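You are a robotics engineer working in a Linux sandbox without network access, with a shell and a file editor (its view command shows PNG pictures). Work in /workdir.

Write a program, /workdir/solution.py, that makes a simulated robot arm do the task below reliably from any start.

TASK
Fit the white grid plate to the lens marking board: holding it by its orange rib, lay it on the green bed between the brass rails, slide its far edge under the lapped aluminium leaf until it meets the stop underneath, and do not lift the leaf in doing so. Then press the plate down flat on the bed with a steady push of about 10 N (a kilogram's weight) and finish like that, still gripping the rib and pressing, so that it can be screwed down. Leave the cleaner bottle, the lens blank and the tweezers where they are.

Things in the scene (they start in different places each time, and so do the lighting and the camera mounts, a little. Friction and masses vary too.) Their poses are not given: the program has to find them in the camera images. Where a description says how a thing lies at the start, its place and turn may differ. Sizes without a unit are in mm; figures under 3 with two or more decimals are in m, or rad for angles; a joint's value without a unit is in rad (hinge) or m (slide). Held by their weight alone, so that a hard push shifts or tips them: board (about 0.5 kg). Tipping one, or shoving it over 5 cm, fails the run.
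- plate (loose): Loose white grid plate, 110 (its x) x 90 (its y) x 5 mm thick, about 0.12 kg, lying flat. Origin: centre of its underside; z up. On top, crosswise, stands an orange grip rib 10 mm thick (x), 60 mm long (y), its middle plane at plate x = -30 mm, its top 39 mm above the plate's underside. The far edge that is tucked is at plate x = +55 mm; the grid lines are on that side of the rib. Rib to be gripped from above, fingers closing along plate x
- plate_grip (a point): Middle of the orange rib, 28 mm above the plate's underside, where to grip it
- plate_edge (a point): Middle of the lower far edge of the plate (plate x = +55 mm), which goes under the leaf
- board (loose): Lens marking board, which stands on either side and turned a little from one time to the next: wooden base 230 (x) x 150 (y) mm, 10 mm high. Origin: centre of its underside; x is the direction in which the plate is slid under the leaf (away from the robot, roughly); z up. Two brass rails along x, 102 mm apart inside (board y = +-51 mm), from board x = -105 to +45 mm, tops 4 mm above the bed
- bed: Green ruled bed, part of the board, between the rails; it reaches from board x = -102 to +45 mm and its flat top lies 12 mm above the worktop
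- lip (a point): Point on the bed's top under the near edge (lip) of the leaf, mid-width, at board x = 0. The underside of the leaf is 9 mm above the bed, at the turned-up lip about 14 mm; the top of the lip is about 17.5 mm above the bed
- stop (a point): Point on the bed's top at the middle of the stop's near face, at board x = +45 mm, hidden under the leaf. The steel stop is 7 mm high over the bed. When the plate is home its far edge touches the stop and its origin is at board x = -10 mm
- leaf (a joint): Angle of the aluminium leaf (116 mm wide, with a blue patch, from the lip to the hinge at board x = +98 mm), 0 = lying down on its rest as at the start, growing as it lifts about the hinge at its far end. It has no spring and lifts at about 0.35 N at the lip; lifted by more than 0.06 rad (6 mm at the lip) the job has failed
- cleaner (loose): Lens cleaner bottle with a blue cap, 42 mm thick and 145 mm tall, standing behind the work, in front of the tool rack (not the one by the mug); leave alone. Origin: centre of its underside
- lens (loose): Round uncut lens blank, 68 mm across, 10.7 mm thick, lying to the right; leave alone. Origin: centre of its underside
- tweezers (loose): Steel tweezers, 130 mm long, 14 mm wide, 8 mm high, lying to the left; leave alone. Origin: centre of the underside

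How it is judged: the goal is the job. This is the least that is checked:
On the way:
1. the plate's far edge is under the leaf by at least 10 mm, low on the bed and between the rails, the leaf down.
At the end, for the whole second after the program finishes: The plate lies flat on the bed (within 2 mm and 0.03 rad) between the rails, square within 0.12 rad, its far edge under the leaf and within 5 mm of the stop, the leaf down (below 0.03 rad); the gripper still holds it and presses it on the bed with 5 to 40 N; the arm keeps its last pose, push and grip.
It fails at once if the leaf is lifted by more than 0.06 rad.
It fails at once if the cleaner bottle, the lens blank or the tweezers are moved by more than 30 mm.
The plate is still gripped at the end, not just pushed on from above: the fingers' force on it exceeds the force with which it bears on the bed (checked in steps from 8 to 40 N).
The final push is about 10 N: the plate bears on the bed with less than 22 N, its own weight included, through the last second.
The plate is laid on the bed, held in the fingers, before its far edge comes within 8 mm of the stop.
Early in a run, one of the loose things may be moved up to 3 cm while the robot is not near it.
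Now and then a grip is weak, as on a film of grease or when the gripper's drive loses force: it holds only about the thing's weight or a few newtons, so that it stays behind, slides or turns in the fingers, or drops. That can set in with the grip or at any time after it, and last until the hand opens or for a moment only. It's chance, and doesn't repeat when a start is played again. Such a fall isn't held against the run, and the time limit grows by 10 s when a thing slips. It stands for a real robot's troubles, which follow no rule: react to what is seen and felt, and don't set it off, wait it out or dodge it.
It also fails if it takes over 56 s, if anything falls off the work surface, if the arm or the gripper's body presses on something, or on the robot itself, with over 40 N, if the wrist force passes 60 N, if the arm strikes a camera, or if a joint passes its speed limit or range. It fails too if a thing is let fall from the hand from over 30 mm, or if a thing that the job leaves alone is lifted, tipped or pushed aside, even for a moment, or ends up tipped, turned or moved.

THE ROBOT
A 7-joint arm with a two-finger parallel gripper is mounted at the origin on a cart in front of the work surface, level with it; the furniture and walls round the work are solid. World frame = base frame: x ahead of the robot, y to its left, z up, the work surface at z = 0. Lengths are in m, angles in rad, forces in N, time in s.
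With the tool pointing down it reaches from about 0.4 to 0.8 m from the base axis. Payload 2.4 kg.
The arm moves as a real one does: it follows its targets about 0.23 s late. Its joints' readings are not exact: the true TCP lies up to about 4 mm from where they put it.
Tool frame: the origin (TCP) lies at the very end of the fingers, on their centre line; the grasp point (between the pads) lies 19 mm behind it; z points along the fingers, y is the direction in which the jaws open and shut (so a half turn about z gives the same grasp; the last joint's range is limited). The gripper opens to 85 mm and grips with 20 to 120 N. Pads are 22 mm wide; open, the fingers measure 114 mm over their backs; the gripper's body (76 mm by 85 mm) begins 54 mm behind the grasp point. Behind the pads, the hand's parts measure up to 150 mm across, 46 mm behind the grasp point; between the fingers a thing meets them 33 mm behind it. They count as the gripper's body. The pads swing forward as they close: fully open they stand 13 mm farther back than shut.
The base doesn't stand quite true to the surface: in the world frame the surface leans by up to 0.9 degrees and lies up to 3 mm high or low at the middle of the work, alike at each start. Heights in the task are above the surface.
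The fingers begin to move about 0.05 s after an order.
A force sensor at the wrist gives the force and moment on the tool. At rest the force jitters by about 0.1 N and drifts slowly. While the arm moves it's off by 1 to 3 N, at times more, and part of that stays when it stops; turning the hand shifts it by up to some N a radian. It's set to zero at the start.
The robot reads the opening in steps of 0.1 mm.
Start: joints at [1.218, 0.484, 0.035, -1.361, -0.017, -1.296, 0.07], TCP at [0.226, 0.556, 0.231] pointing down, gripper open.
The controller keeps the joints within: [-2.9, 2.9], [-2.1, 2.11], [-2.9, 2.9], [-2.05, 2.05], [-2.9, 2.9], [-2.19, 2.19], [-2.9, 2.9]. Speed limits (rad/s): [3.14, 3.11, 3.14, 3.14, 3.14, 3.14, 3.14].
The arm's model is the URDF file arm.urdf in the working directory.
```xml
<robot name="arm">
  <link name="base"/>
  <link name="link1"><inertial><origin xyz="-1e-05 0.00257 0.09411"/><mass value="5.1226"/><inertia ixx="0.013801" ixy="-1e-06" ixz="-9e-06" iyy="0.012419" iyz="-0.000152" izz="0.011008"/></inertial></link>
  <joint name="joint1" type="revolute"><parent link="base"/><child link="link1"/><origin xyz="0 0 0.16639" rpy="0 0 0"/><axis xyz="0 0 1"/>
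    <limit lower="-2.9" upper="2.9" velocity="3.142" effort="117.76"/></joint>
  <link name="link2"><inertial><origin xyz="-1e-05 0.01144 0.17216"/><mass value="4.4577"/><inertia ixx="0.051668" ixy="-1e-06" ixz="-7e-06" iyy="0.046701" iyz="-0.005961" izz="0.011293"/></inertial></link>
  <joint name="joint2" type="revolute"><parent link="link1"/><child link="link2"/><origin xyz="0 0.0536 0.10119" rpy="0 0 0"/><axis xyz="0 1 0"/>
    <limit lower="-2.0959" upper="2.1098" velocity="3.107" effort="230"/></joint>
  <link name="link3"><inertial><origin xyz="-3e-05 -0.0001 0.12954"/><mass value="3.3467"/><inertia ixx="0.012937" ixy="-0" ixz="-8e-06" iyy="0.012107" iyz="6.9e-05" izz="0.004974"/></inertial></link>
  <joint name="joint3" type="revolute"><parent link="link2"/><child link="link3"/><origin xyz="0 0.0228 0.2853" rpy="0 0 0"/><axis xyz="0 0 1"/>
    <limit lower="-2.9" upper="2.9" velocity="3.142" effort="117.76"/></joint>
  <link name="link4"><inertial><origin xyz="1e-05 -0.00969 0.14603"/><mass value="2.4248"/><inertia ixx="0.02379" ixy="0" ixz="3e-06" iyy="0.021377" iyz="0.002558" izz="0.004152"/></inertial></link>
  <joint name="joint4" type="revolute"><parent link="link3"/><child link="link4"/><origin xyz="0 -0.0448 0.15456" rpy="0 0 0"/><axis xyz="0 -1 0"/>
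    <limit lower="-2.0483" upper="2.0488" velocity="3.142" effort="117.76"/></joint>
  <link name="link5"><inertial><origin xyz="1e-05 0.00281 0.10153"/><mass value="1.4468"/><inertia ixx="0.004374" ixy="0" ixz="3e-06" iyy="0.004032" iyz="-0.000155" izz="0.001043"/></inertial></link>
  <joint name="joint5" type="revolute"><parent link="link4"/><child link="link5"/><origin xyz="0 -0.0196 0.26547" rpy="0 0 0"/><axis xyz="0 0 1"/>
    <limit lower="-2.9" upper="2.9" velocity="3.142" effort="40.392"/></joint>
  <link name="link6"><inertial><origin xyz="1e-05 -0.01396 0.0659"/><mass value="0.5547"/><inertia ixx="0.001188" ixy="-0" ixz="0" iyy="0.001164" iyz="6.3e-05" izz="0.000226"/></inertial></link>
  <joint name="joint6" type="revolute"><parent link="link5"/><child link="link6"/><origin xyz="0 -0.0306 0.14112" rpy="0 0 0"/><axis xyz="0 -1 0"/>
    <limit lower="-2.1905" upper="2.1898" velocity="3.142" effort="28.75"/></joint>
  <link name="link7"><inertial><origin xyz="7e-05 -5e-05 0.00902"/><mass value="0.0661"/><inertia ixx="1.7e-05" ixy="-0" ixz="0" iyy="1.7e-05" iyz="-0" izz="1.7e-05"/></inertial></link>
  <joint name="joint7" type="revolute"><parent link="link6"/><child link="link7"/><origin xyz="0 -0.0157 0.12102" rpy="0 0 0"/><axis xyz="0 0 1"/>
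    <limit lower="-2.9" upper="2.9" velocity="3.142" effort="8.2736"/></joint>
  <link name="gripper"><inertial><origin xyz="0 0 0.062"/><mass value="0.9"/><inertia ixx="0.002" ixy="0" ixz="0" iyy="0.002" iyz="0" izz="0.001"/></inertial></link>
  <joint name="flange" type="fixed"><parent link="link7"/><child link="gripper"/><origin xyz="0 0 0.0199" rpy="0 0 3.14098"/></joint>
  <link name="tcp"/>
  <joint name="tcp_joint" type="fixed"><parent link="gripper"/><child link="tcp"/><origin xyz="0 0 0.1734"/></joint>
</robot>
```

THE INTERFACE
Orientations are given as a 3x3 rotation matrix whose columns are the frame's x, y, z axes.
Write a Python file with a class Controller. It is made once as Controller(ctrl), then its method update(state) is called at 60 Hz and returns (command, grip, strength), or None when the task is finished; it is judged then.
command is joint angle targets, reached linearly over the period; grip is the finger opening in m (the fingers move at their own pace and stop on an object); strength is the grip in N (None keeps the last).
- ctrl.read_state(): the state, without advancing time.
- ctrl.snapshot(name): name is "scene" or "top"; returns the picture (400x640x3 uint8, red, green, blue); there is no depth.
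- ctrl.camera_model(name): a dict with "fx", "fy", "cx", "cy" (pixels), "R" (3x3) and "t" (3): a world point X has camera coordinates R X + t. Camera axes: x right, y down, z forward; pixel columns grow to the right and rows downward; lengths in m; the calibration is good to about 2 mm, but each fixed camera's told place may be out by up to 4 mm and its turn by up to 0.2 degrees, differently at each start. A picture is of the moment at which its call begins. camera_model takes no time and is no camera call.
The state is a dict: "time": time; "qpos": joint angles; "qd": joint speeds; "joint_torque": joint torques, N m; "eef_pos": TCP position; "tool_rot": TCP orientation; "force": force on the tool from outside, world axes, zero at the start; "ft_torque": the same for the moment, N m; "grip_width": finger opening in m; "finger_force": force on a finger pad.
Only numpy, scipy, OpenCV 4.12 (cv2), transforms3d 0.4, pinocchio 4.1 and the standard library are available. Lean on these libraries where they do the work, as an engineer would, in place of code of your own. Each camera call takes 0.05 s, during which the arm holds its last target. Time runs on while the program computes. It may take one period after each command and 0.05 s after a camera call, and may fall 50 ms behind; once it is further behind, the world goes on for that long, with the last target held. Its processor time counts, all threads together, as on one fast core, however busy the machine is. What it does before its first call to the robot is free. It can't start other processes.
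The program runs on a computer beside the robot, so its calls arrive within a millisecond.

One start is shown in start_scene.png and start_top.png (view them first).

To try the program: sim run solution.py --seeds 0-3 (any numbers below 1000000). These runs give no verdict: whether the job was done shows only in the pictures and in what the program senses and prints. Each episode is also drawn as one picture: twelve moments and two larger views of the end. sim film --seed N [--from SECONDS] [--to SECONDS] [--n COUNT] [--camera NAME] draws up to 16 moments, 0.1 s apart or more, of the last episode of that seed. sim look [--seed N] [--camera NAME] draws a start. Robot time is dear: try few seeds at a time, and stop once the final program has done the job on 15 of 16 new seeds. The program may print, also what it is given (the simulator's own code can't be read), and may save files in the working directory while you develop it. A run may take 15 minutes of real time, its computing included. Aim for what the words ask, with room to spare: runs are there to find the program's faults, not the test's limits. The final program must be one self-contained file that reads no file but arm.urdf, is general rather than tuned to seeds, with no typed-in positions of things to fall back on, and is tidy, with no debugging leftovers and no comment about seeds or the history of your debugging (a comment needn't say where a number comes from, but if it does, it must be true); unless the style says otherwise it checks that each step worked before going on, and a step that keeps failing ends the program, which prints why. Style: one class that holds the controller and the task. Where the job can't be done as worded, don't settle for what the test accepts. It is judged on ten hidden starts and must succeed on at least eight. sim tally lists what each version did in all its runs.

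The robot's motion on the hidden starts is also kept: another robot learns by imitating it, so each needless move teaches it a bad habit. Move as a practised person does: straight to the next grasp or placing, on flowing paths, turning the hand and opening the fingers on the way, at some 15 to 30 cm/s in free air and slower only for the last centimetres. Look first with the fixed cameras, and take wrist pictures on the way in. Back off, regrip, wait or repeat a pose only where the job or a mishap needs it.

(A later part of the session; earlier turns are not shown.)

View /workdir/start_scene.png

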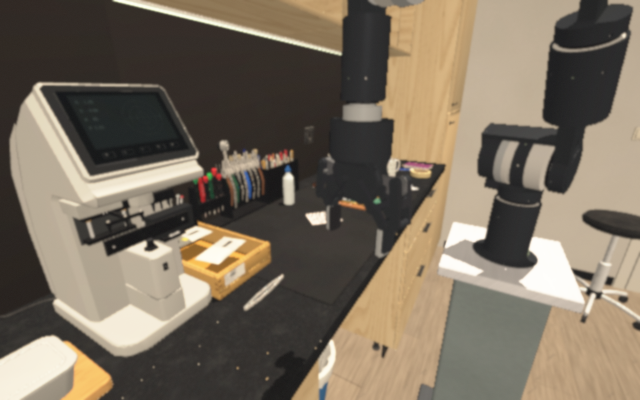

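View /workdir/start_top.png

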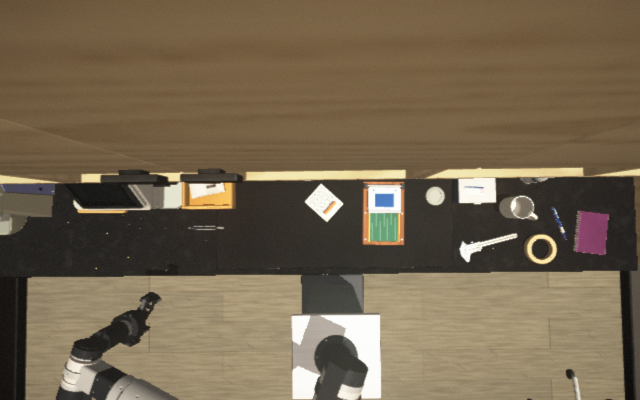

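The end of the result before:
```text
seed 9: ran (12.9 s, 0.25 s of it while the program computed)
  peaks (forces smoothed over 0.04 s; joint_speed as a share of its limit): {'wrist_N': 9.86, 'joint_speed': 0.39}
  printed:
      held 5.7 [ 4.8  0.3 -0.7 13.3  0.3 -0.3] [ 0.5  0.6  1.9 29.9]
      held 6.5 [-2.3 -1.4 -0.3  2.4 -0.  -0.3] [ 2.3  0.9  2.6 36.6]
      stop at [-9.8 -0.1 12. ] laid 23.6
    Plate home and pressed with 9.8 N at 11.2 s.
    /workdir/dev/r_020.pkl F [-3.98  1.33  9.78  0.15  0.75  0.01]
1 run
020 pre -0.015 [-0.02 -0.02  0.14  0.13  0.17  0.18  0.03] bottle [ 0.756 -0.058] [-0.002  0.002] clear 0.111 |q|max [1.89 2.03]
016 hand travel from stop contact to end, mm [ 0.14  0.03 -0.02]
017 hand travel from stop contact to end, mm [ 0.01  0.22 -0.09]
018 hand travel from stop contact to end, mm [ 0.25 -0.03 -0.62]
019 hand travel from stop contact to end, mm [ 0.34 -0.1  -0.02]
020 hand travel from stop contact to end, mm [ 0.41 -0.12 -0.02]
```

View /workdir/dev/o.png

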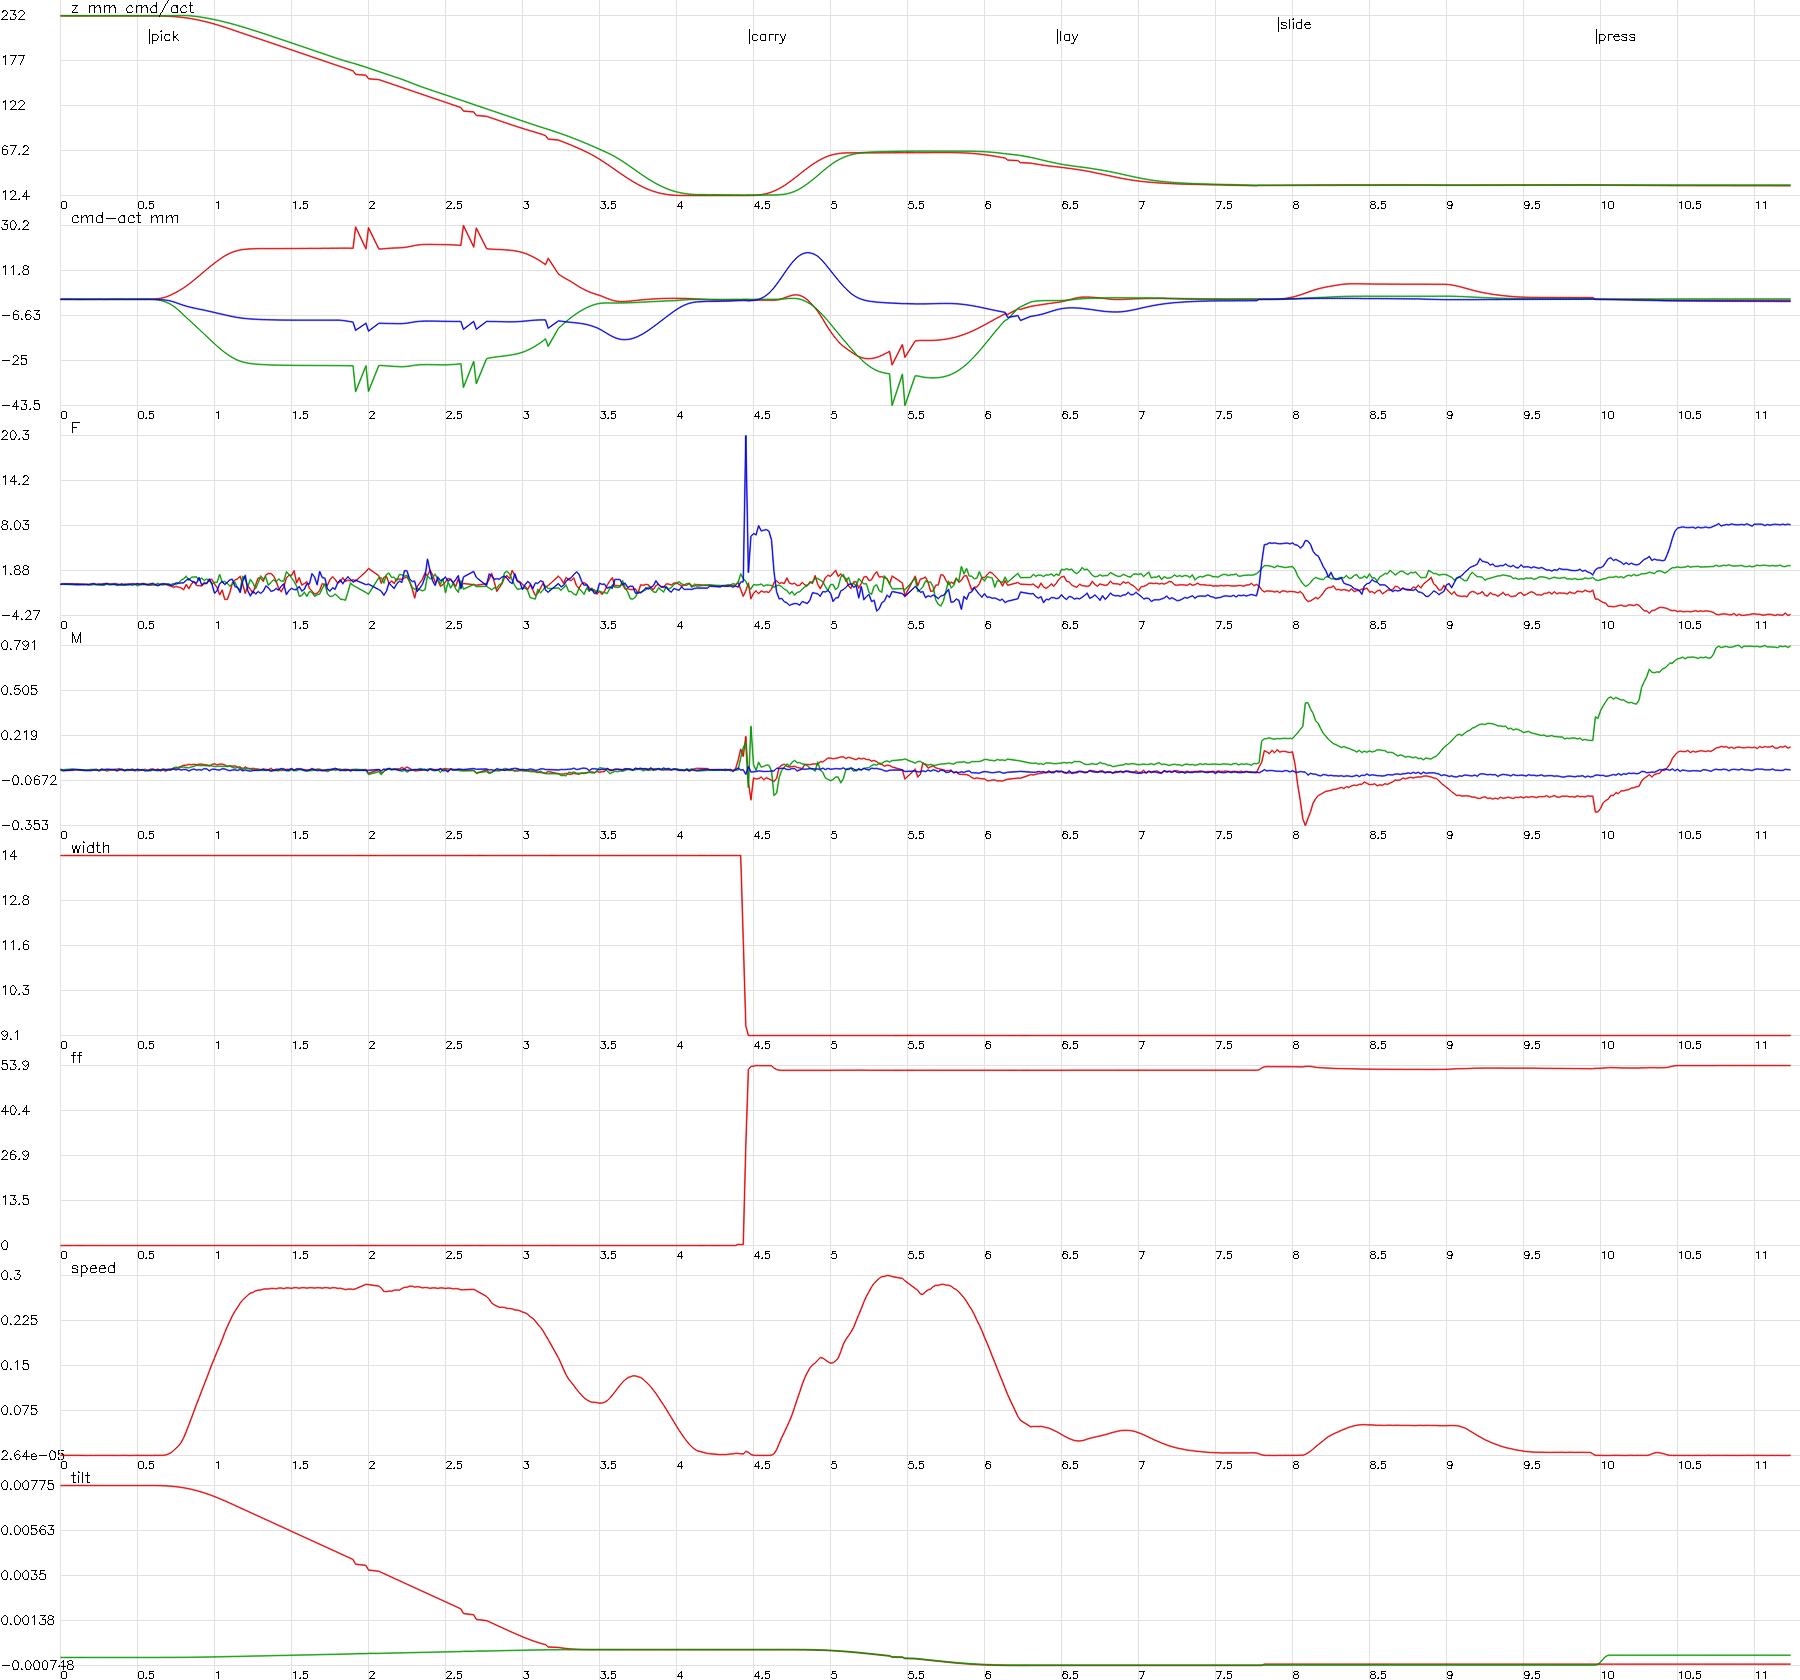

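```bash
cd /workdir; sim run solution.py --seeds 1000-1007 | grep -v drawn
```

```text
seed 1000: ran (12.75 s)
  peaks (forces smoothed over 0.04 s; joint_speed as a share of its limit): {'wrist_N': 14.43, 'joint_speed': 0.4}
  printed:
    Plate home and pressed with 11.6 N at 11.4 s.
seed 1001: ran (12.45 s)
  peaks (forces smoothed over 0.04 s; joint_speed as a share of its limit): {'wrist_N': 11.79, 'joint_speed': 0.57}
  printed:
    Plate home and pressed with 10.6 N at 11.2 s.
seed 1002: ran (12.0 s)
  peaks (forces smoothed over 0.04 s; joint_speed as a share of its limit): {'wrist_N': 12.17, 'joint_speed': 0.22}
  printed:
    Plate home and pressed with 9.9 N at 10.7 s.
seed 1003: ran (15.33 s)
  peaks (forces smoothed over 0.04 s; joint_speed as a share of its limit): {'wrist_N': 11.43, 'joint_speed': 0.38}
  printed:
    At 4.2 s: the plate has left the fingers.
    Plate home and pressed with 12.0 N at 14.0 s.
seed 1004: ran (13.08 s)
  peaks (forces smoothed over 0.04 s; joint_speed as a share of its limit): {'wrist_N': 10.8, 'joint_speed': 0.47}
  printed:
    Plate home and pressed with 11.5 N at 11.8 s.
seed 1005: ran (13.87 s)
  peaks (forces smoothed over 0.04 s; joint_speed as a share of its limit): {'wrist_N': 11.39, 'joint_speed': 0.26}
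  printed:
    Plate home and pressed with 12.2 N at 12.6 s.
seed 1006: ran (12.0 s)
  peaks (forces smoothed over 0.04 s; joint_speed as a share of its limit): {'wrist_N': 10.51, 'joint_speed': 0.5}
  printed:
    Plate home and pressed with 10.3 N at 10.7 s.
seed 1007: ran (13.88 s)
  peaks (forces smoothed over 0.04 s; joint_speed as a share of its limit): {'wrist_N': 11.53, 'joint_speed': 0.7}
  printed:
    At 8.1 s: the grip has gone weak.
    Plate home and pressed with 9.7 N at 12.6 s.
8 run
```

```bash
cd /workdir; sim run solution.py --seeds 1008-1015 | grep -v drawn; python - <<'E'
import cv2,glob,numpy as np
A=[];B=[]
for s in range(1000,1016):
    im=cv2.imread(glob.glob(f'pics/film_*_{s}.png')[0])
    a=cv2.resize(im[835:965,820:1020],None,fx=2.5,fy=2.5,interpolation=cv2.INTER_CUBIC);b=cv2.resize(im[860:1010,150:480],(500,227),interpolation=cv2.INTER_CUBIC)
    t=(255*(np.vstack([a,b])/255.)**.7).astype('u1');cv2.putText(t,str(s),(4,18),0,.6,(0,255,255),2);A.append(t)
for k,n in((0,'o'),(8,'o1')):cv2.imwrite(f'dev/{n}.png',np.vstack([np.hstack(A[k+i:k+i+4]) for i in(0,4)]))
E
```

View /workdir/dev/o.png

View /workdir/dev/o1.png

```text
seed 1008: ran (14.52 s)
  peaks (forces smoothed over 0.04 s; joint_speed as a share of its limit): {'wrist_N': 10.24, 'joint_speed': 0.65}
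  printed:
    Plate home and pressed with 10.6 N at 13.2 s.
seed 1009: ran (12.4 s)
  peaks (forces smoothed over 0.04 s; joint_speed as a share of its limit): {'wrist_N': 9.77, 'joint_speed': 0.33}
  printed:
    Plate home and pressed with 10.4 N at 11.1 s.
seed 1010: ran (12.47 s)
  peaks (forces smoothed over 0.04 s; joint_speed as a share of its limit): {'wrist_N': 11.5, 'joint_speed': 0.67}
  printed:
    Plate home and pressed with 11.7 N at 11.2 s.
seed 1011: ran (20.37 s)
  peaks (forces smoothed over 0.04 s; joint_speed as a share of its limit): {'wrist_N': 12.36, 'joint_speed': 0.35}
  printed:
    At 16.4 s: the plate does not settle flat on the bed.
    Plate home and pressed with 10.9 N at 19.1 s.
seed 1012: ran (13.0 s)
  peaks (forces smoothed over 0.04 s; joint_speed as a share of its limit): {'wrist_N': 10.83, 'joint_speed': 0.69}
  printed:
    Plate home and pressed with 11.6 N at 11.7 s.
seed 1013: ran (13.22 s)
  peaks (forces smoothed over 0.04 s; joint_speed as a share of its limit): {'wrist_N': 10.2, 'joint_speed': 0.26}
  printed:
    Plate home and pressed with 10.1 N at 11.9 s.
seed 1014: ran (13.6 s)
  peaks (forces smoothed over 0.04 s; joint_speed as a share of its limit): {'wrist_N': 11.06, 'joint_speed': 0.42}
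  printed:
    Plate home and pressed with 11.4 N at 12.3 s.
seed 1015: ran (12.73 s)
  peaks (forces smoothed over 0.04 s; joint_speed as a share of its limit): {'wrist_N': 12.52, 'joint_speed': 0.34}
  printed:
    Plate home and pressed with 11.0 N at 11.4 s.
8 run
```

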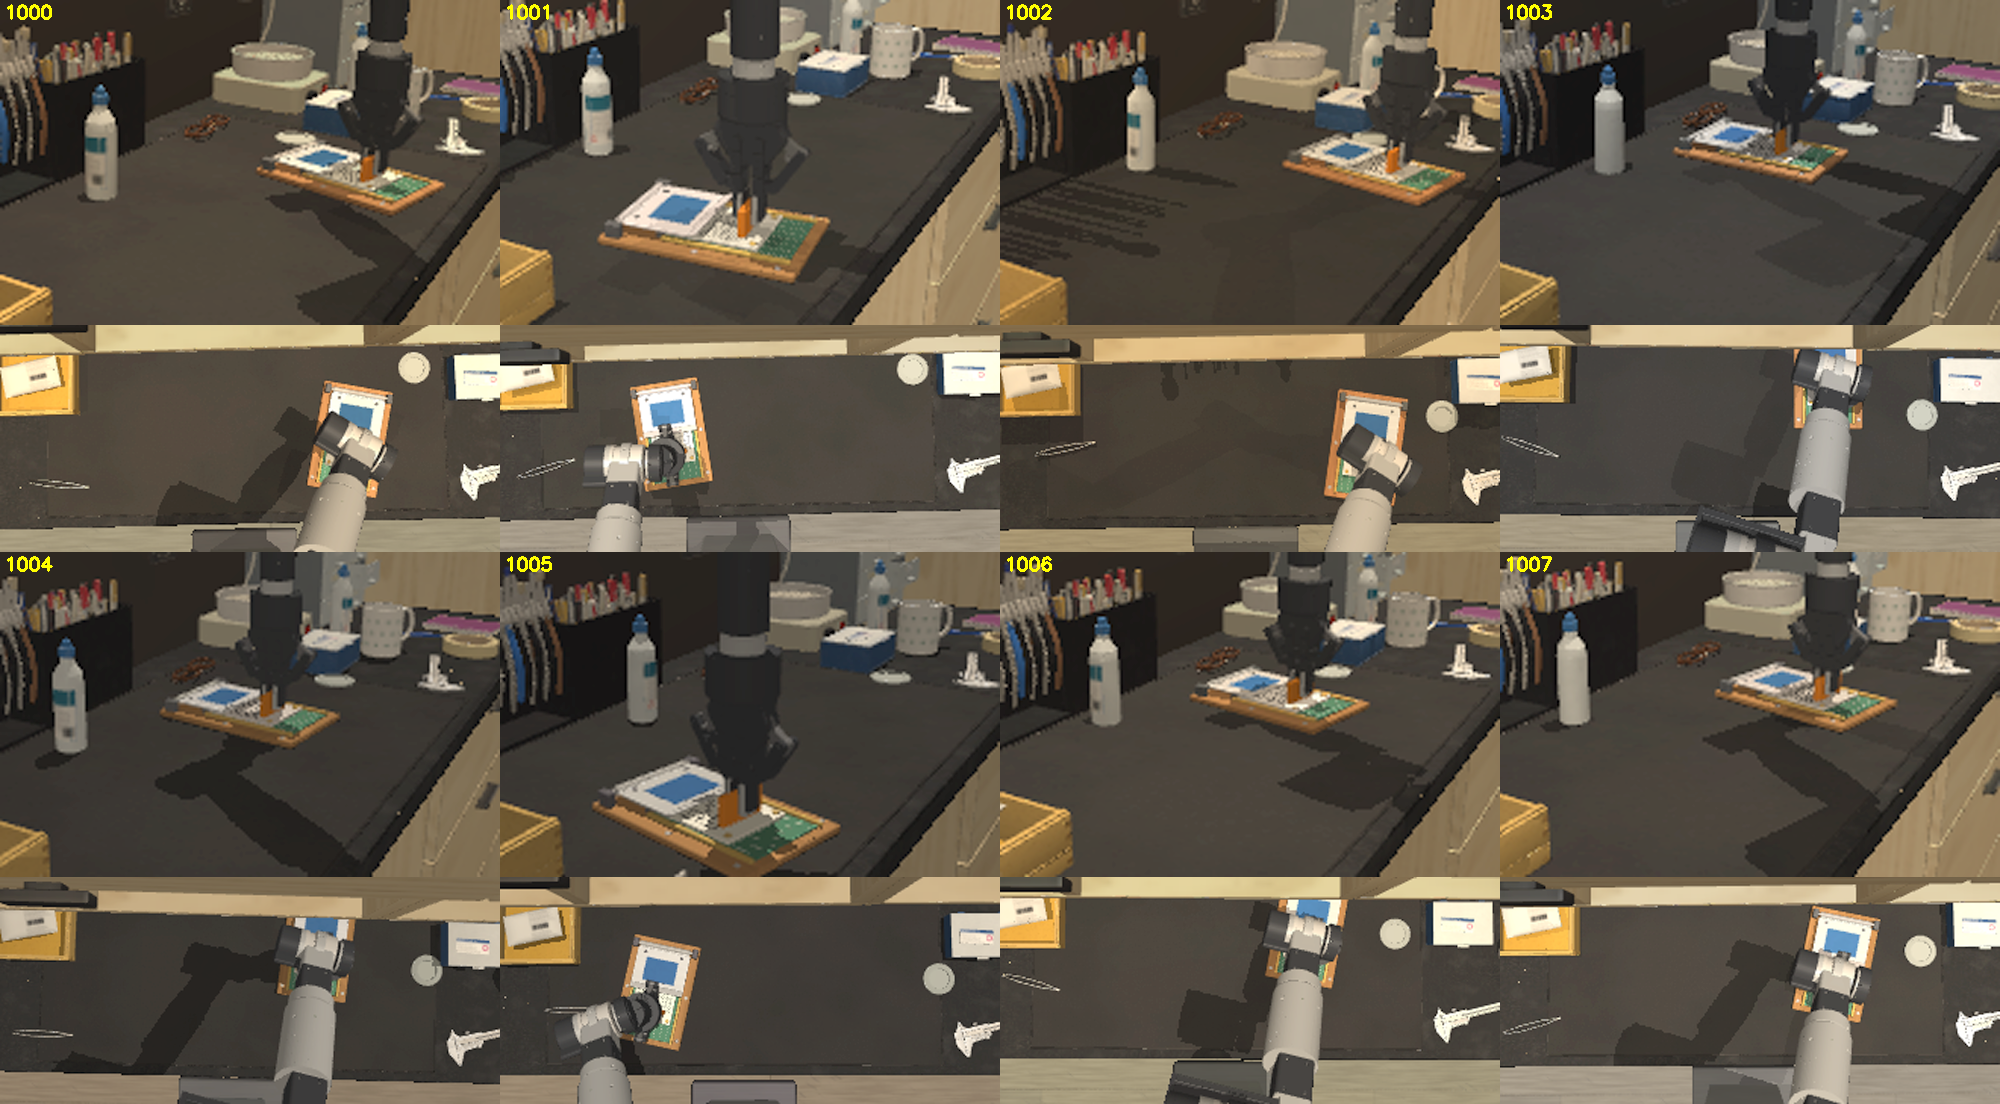

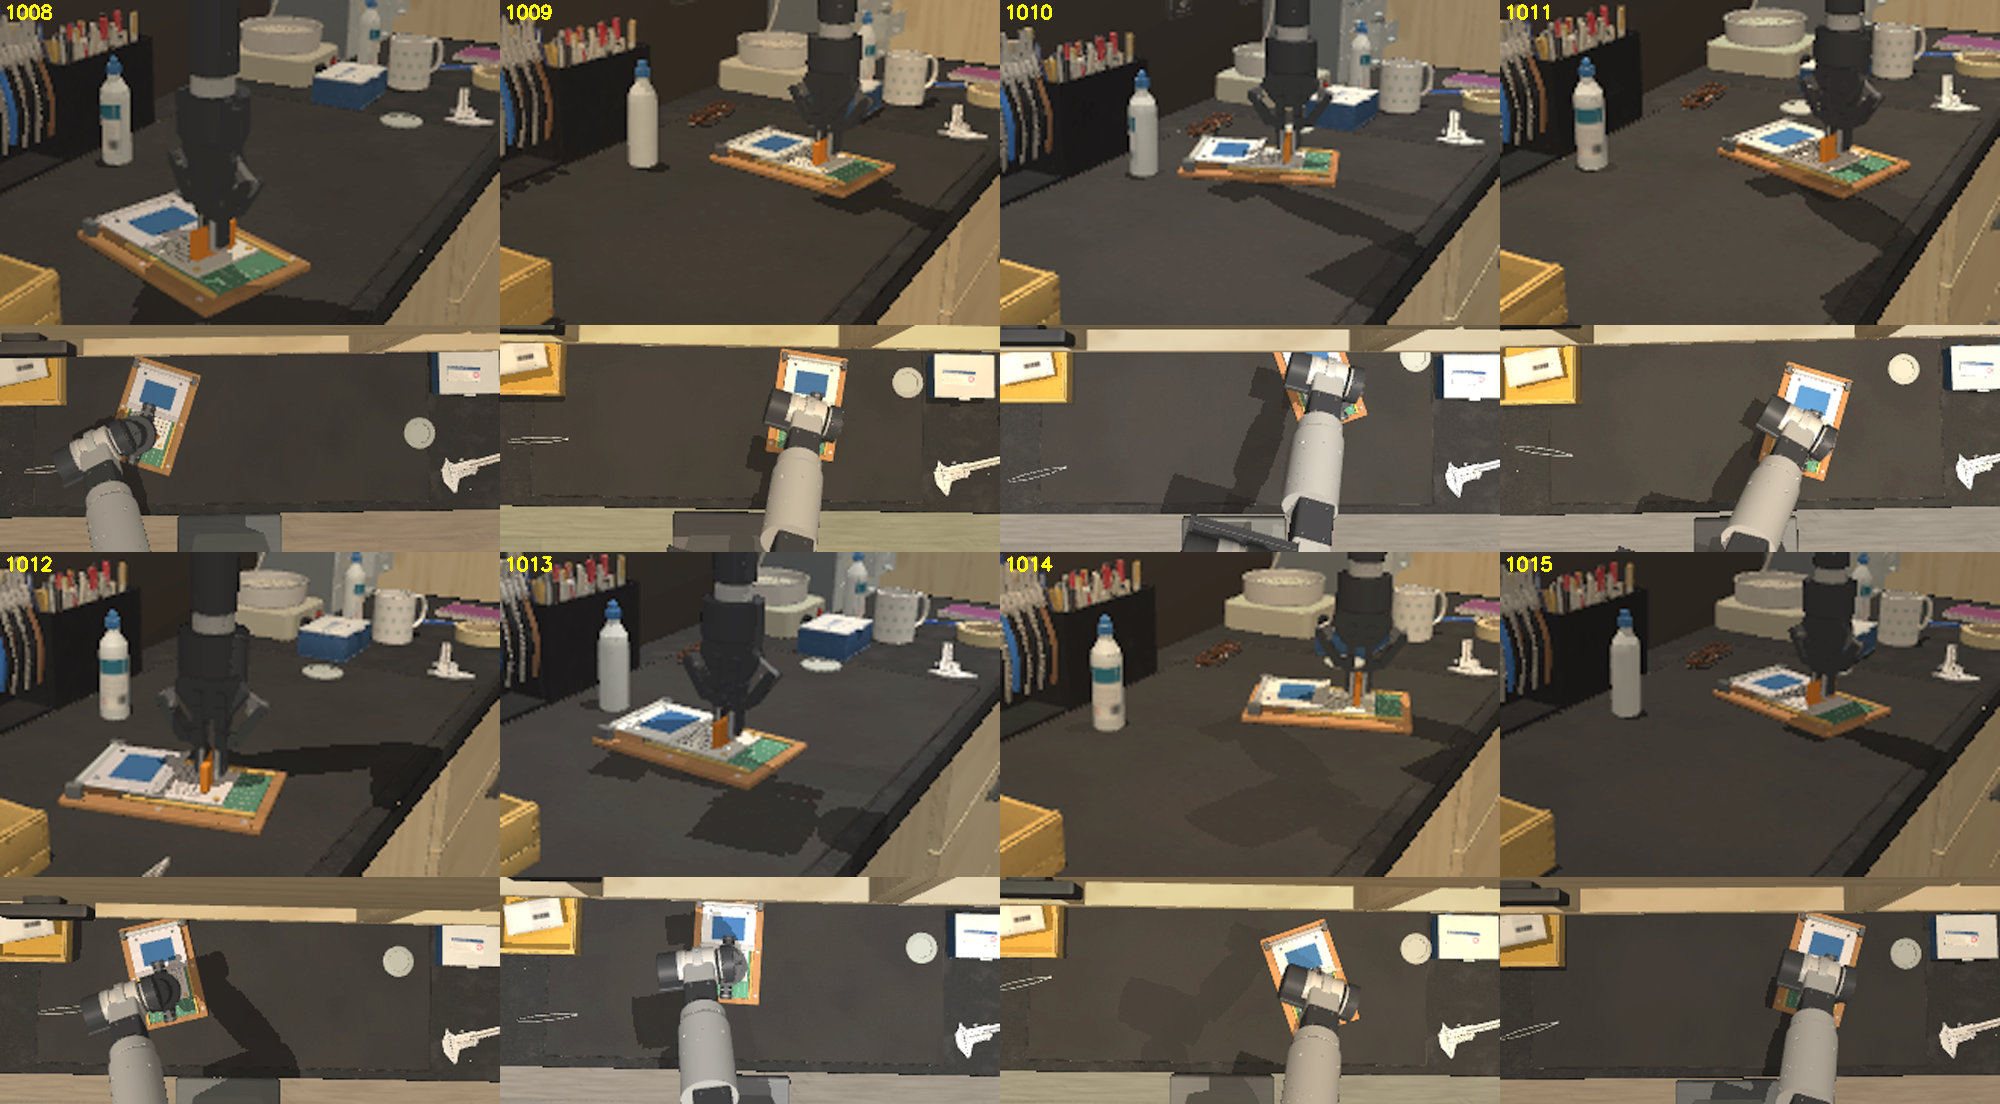

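```bash
cd /workdir; rm -rf logged.py __pycache__; grep -n -i -E "seed|debug|todo" solution.py; grep -c '^class ' solution.py; wc -l solution.py; sim tally | tail -15
```

```text
1
792 solution.py
versions 1-6: 27 runs
version 7, logged.py: 1 runs, on seeds 3; peak wrist force 11 N, highest fall 0 mm, largest shift of a thing to be left alone 0 mm
version 8, logged.py: 4 runs, on seeds 3-6; peak wrist force 11 N, highest fall 0 mm, largest shift of a thing to be left alone 0 mm
version 9, logged.py: 4 runs, on seeds 20,41,47,60; peak wrist force 15 N, highest fall 0 mm, largest shift of a thing to be left alone 0 mm
version 10, logged.py: 1 runs, on seeds 7; peak wrist force 12 N, highest fall 34 mm, largest shift of a thing to be left alone 0 mm
version 11, logged.py: 1 runs, on seeds 8; peak wrist force 11 N, highest fall 26 mm, largest shift of a thing to be left alone 0 mm
version 12, logged.py: 1 runs, on seeds 1; peak wrist force 17 N, highest fall 23 mm, largest shift of a thing to be left alone 0 mm
version 13, logged.py: 1 runs, on seeds 2; peak wrist force 13 N, highest fall 1 mm, largest shift of a thing to be left alone 0 mm
version 14, logged.py: 1 runs, on seeds 10; peak wrist force 11 N, highest fall 0 mm, largest shift of a thing to be left alone 0 mm
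version 15, logged.py: 1 runs, on seeds 11; peak wrist force 12 N, highest fall 0 mm, largest shift of a thing to be left alone 0 mm
version 16, logged.py: 4 runs, on seeds 10,18,20,64; peak wrist force 13 N, highest fall 0 mm, largest shift of a thing to be left alone 0 mm
version 17, logged.py: 1 runs, on seeds 9; peak wrist force 10 N, highest fall 0 mm, largest shift of a thing to be left alone 0 mm
version 18, solution.py as it stands: 16 runs, on seeds 1000-1015; peak wrist force 14 N, highest fall 0 mm, largest shift of a thing to be left alone 0 mm
```

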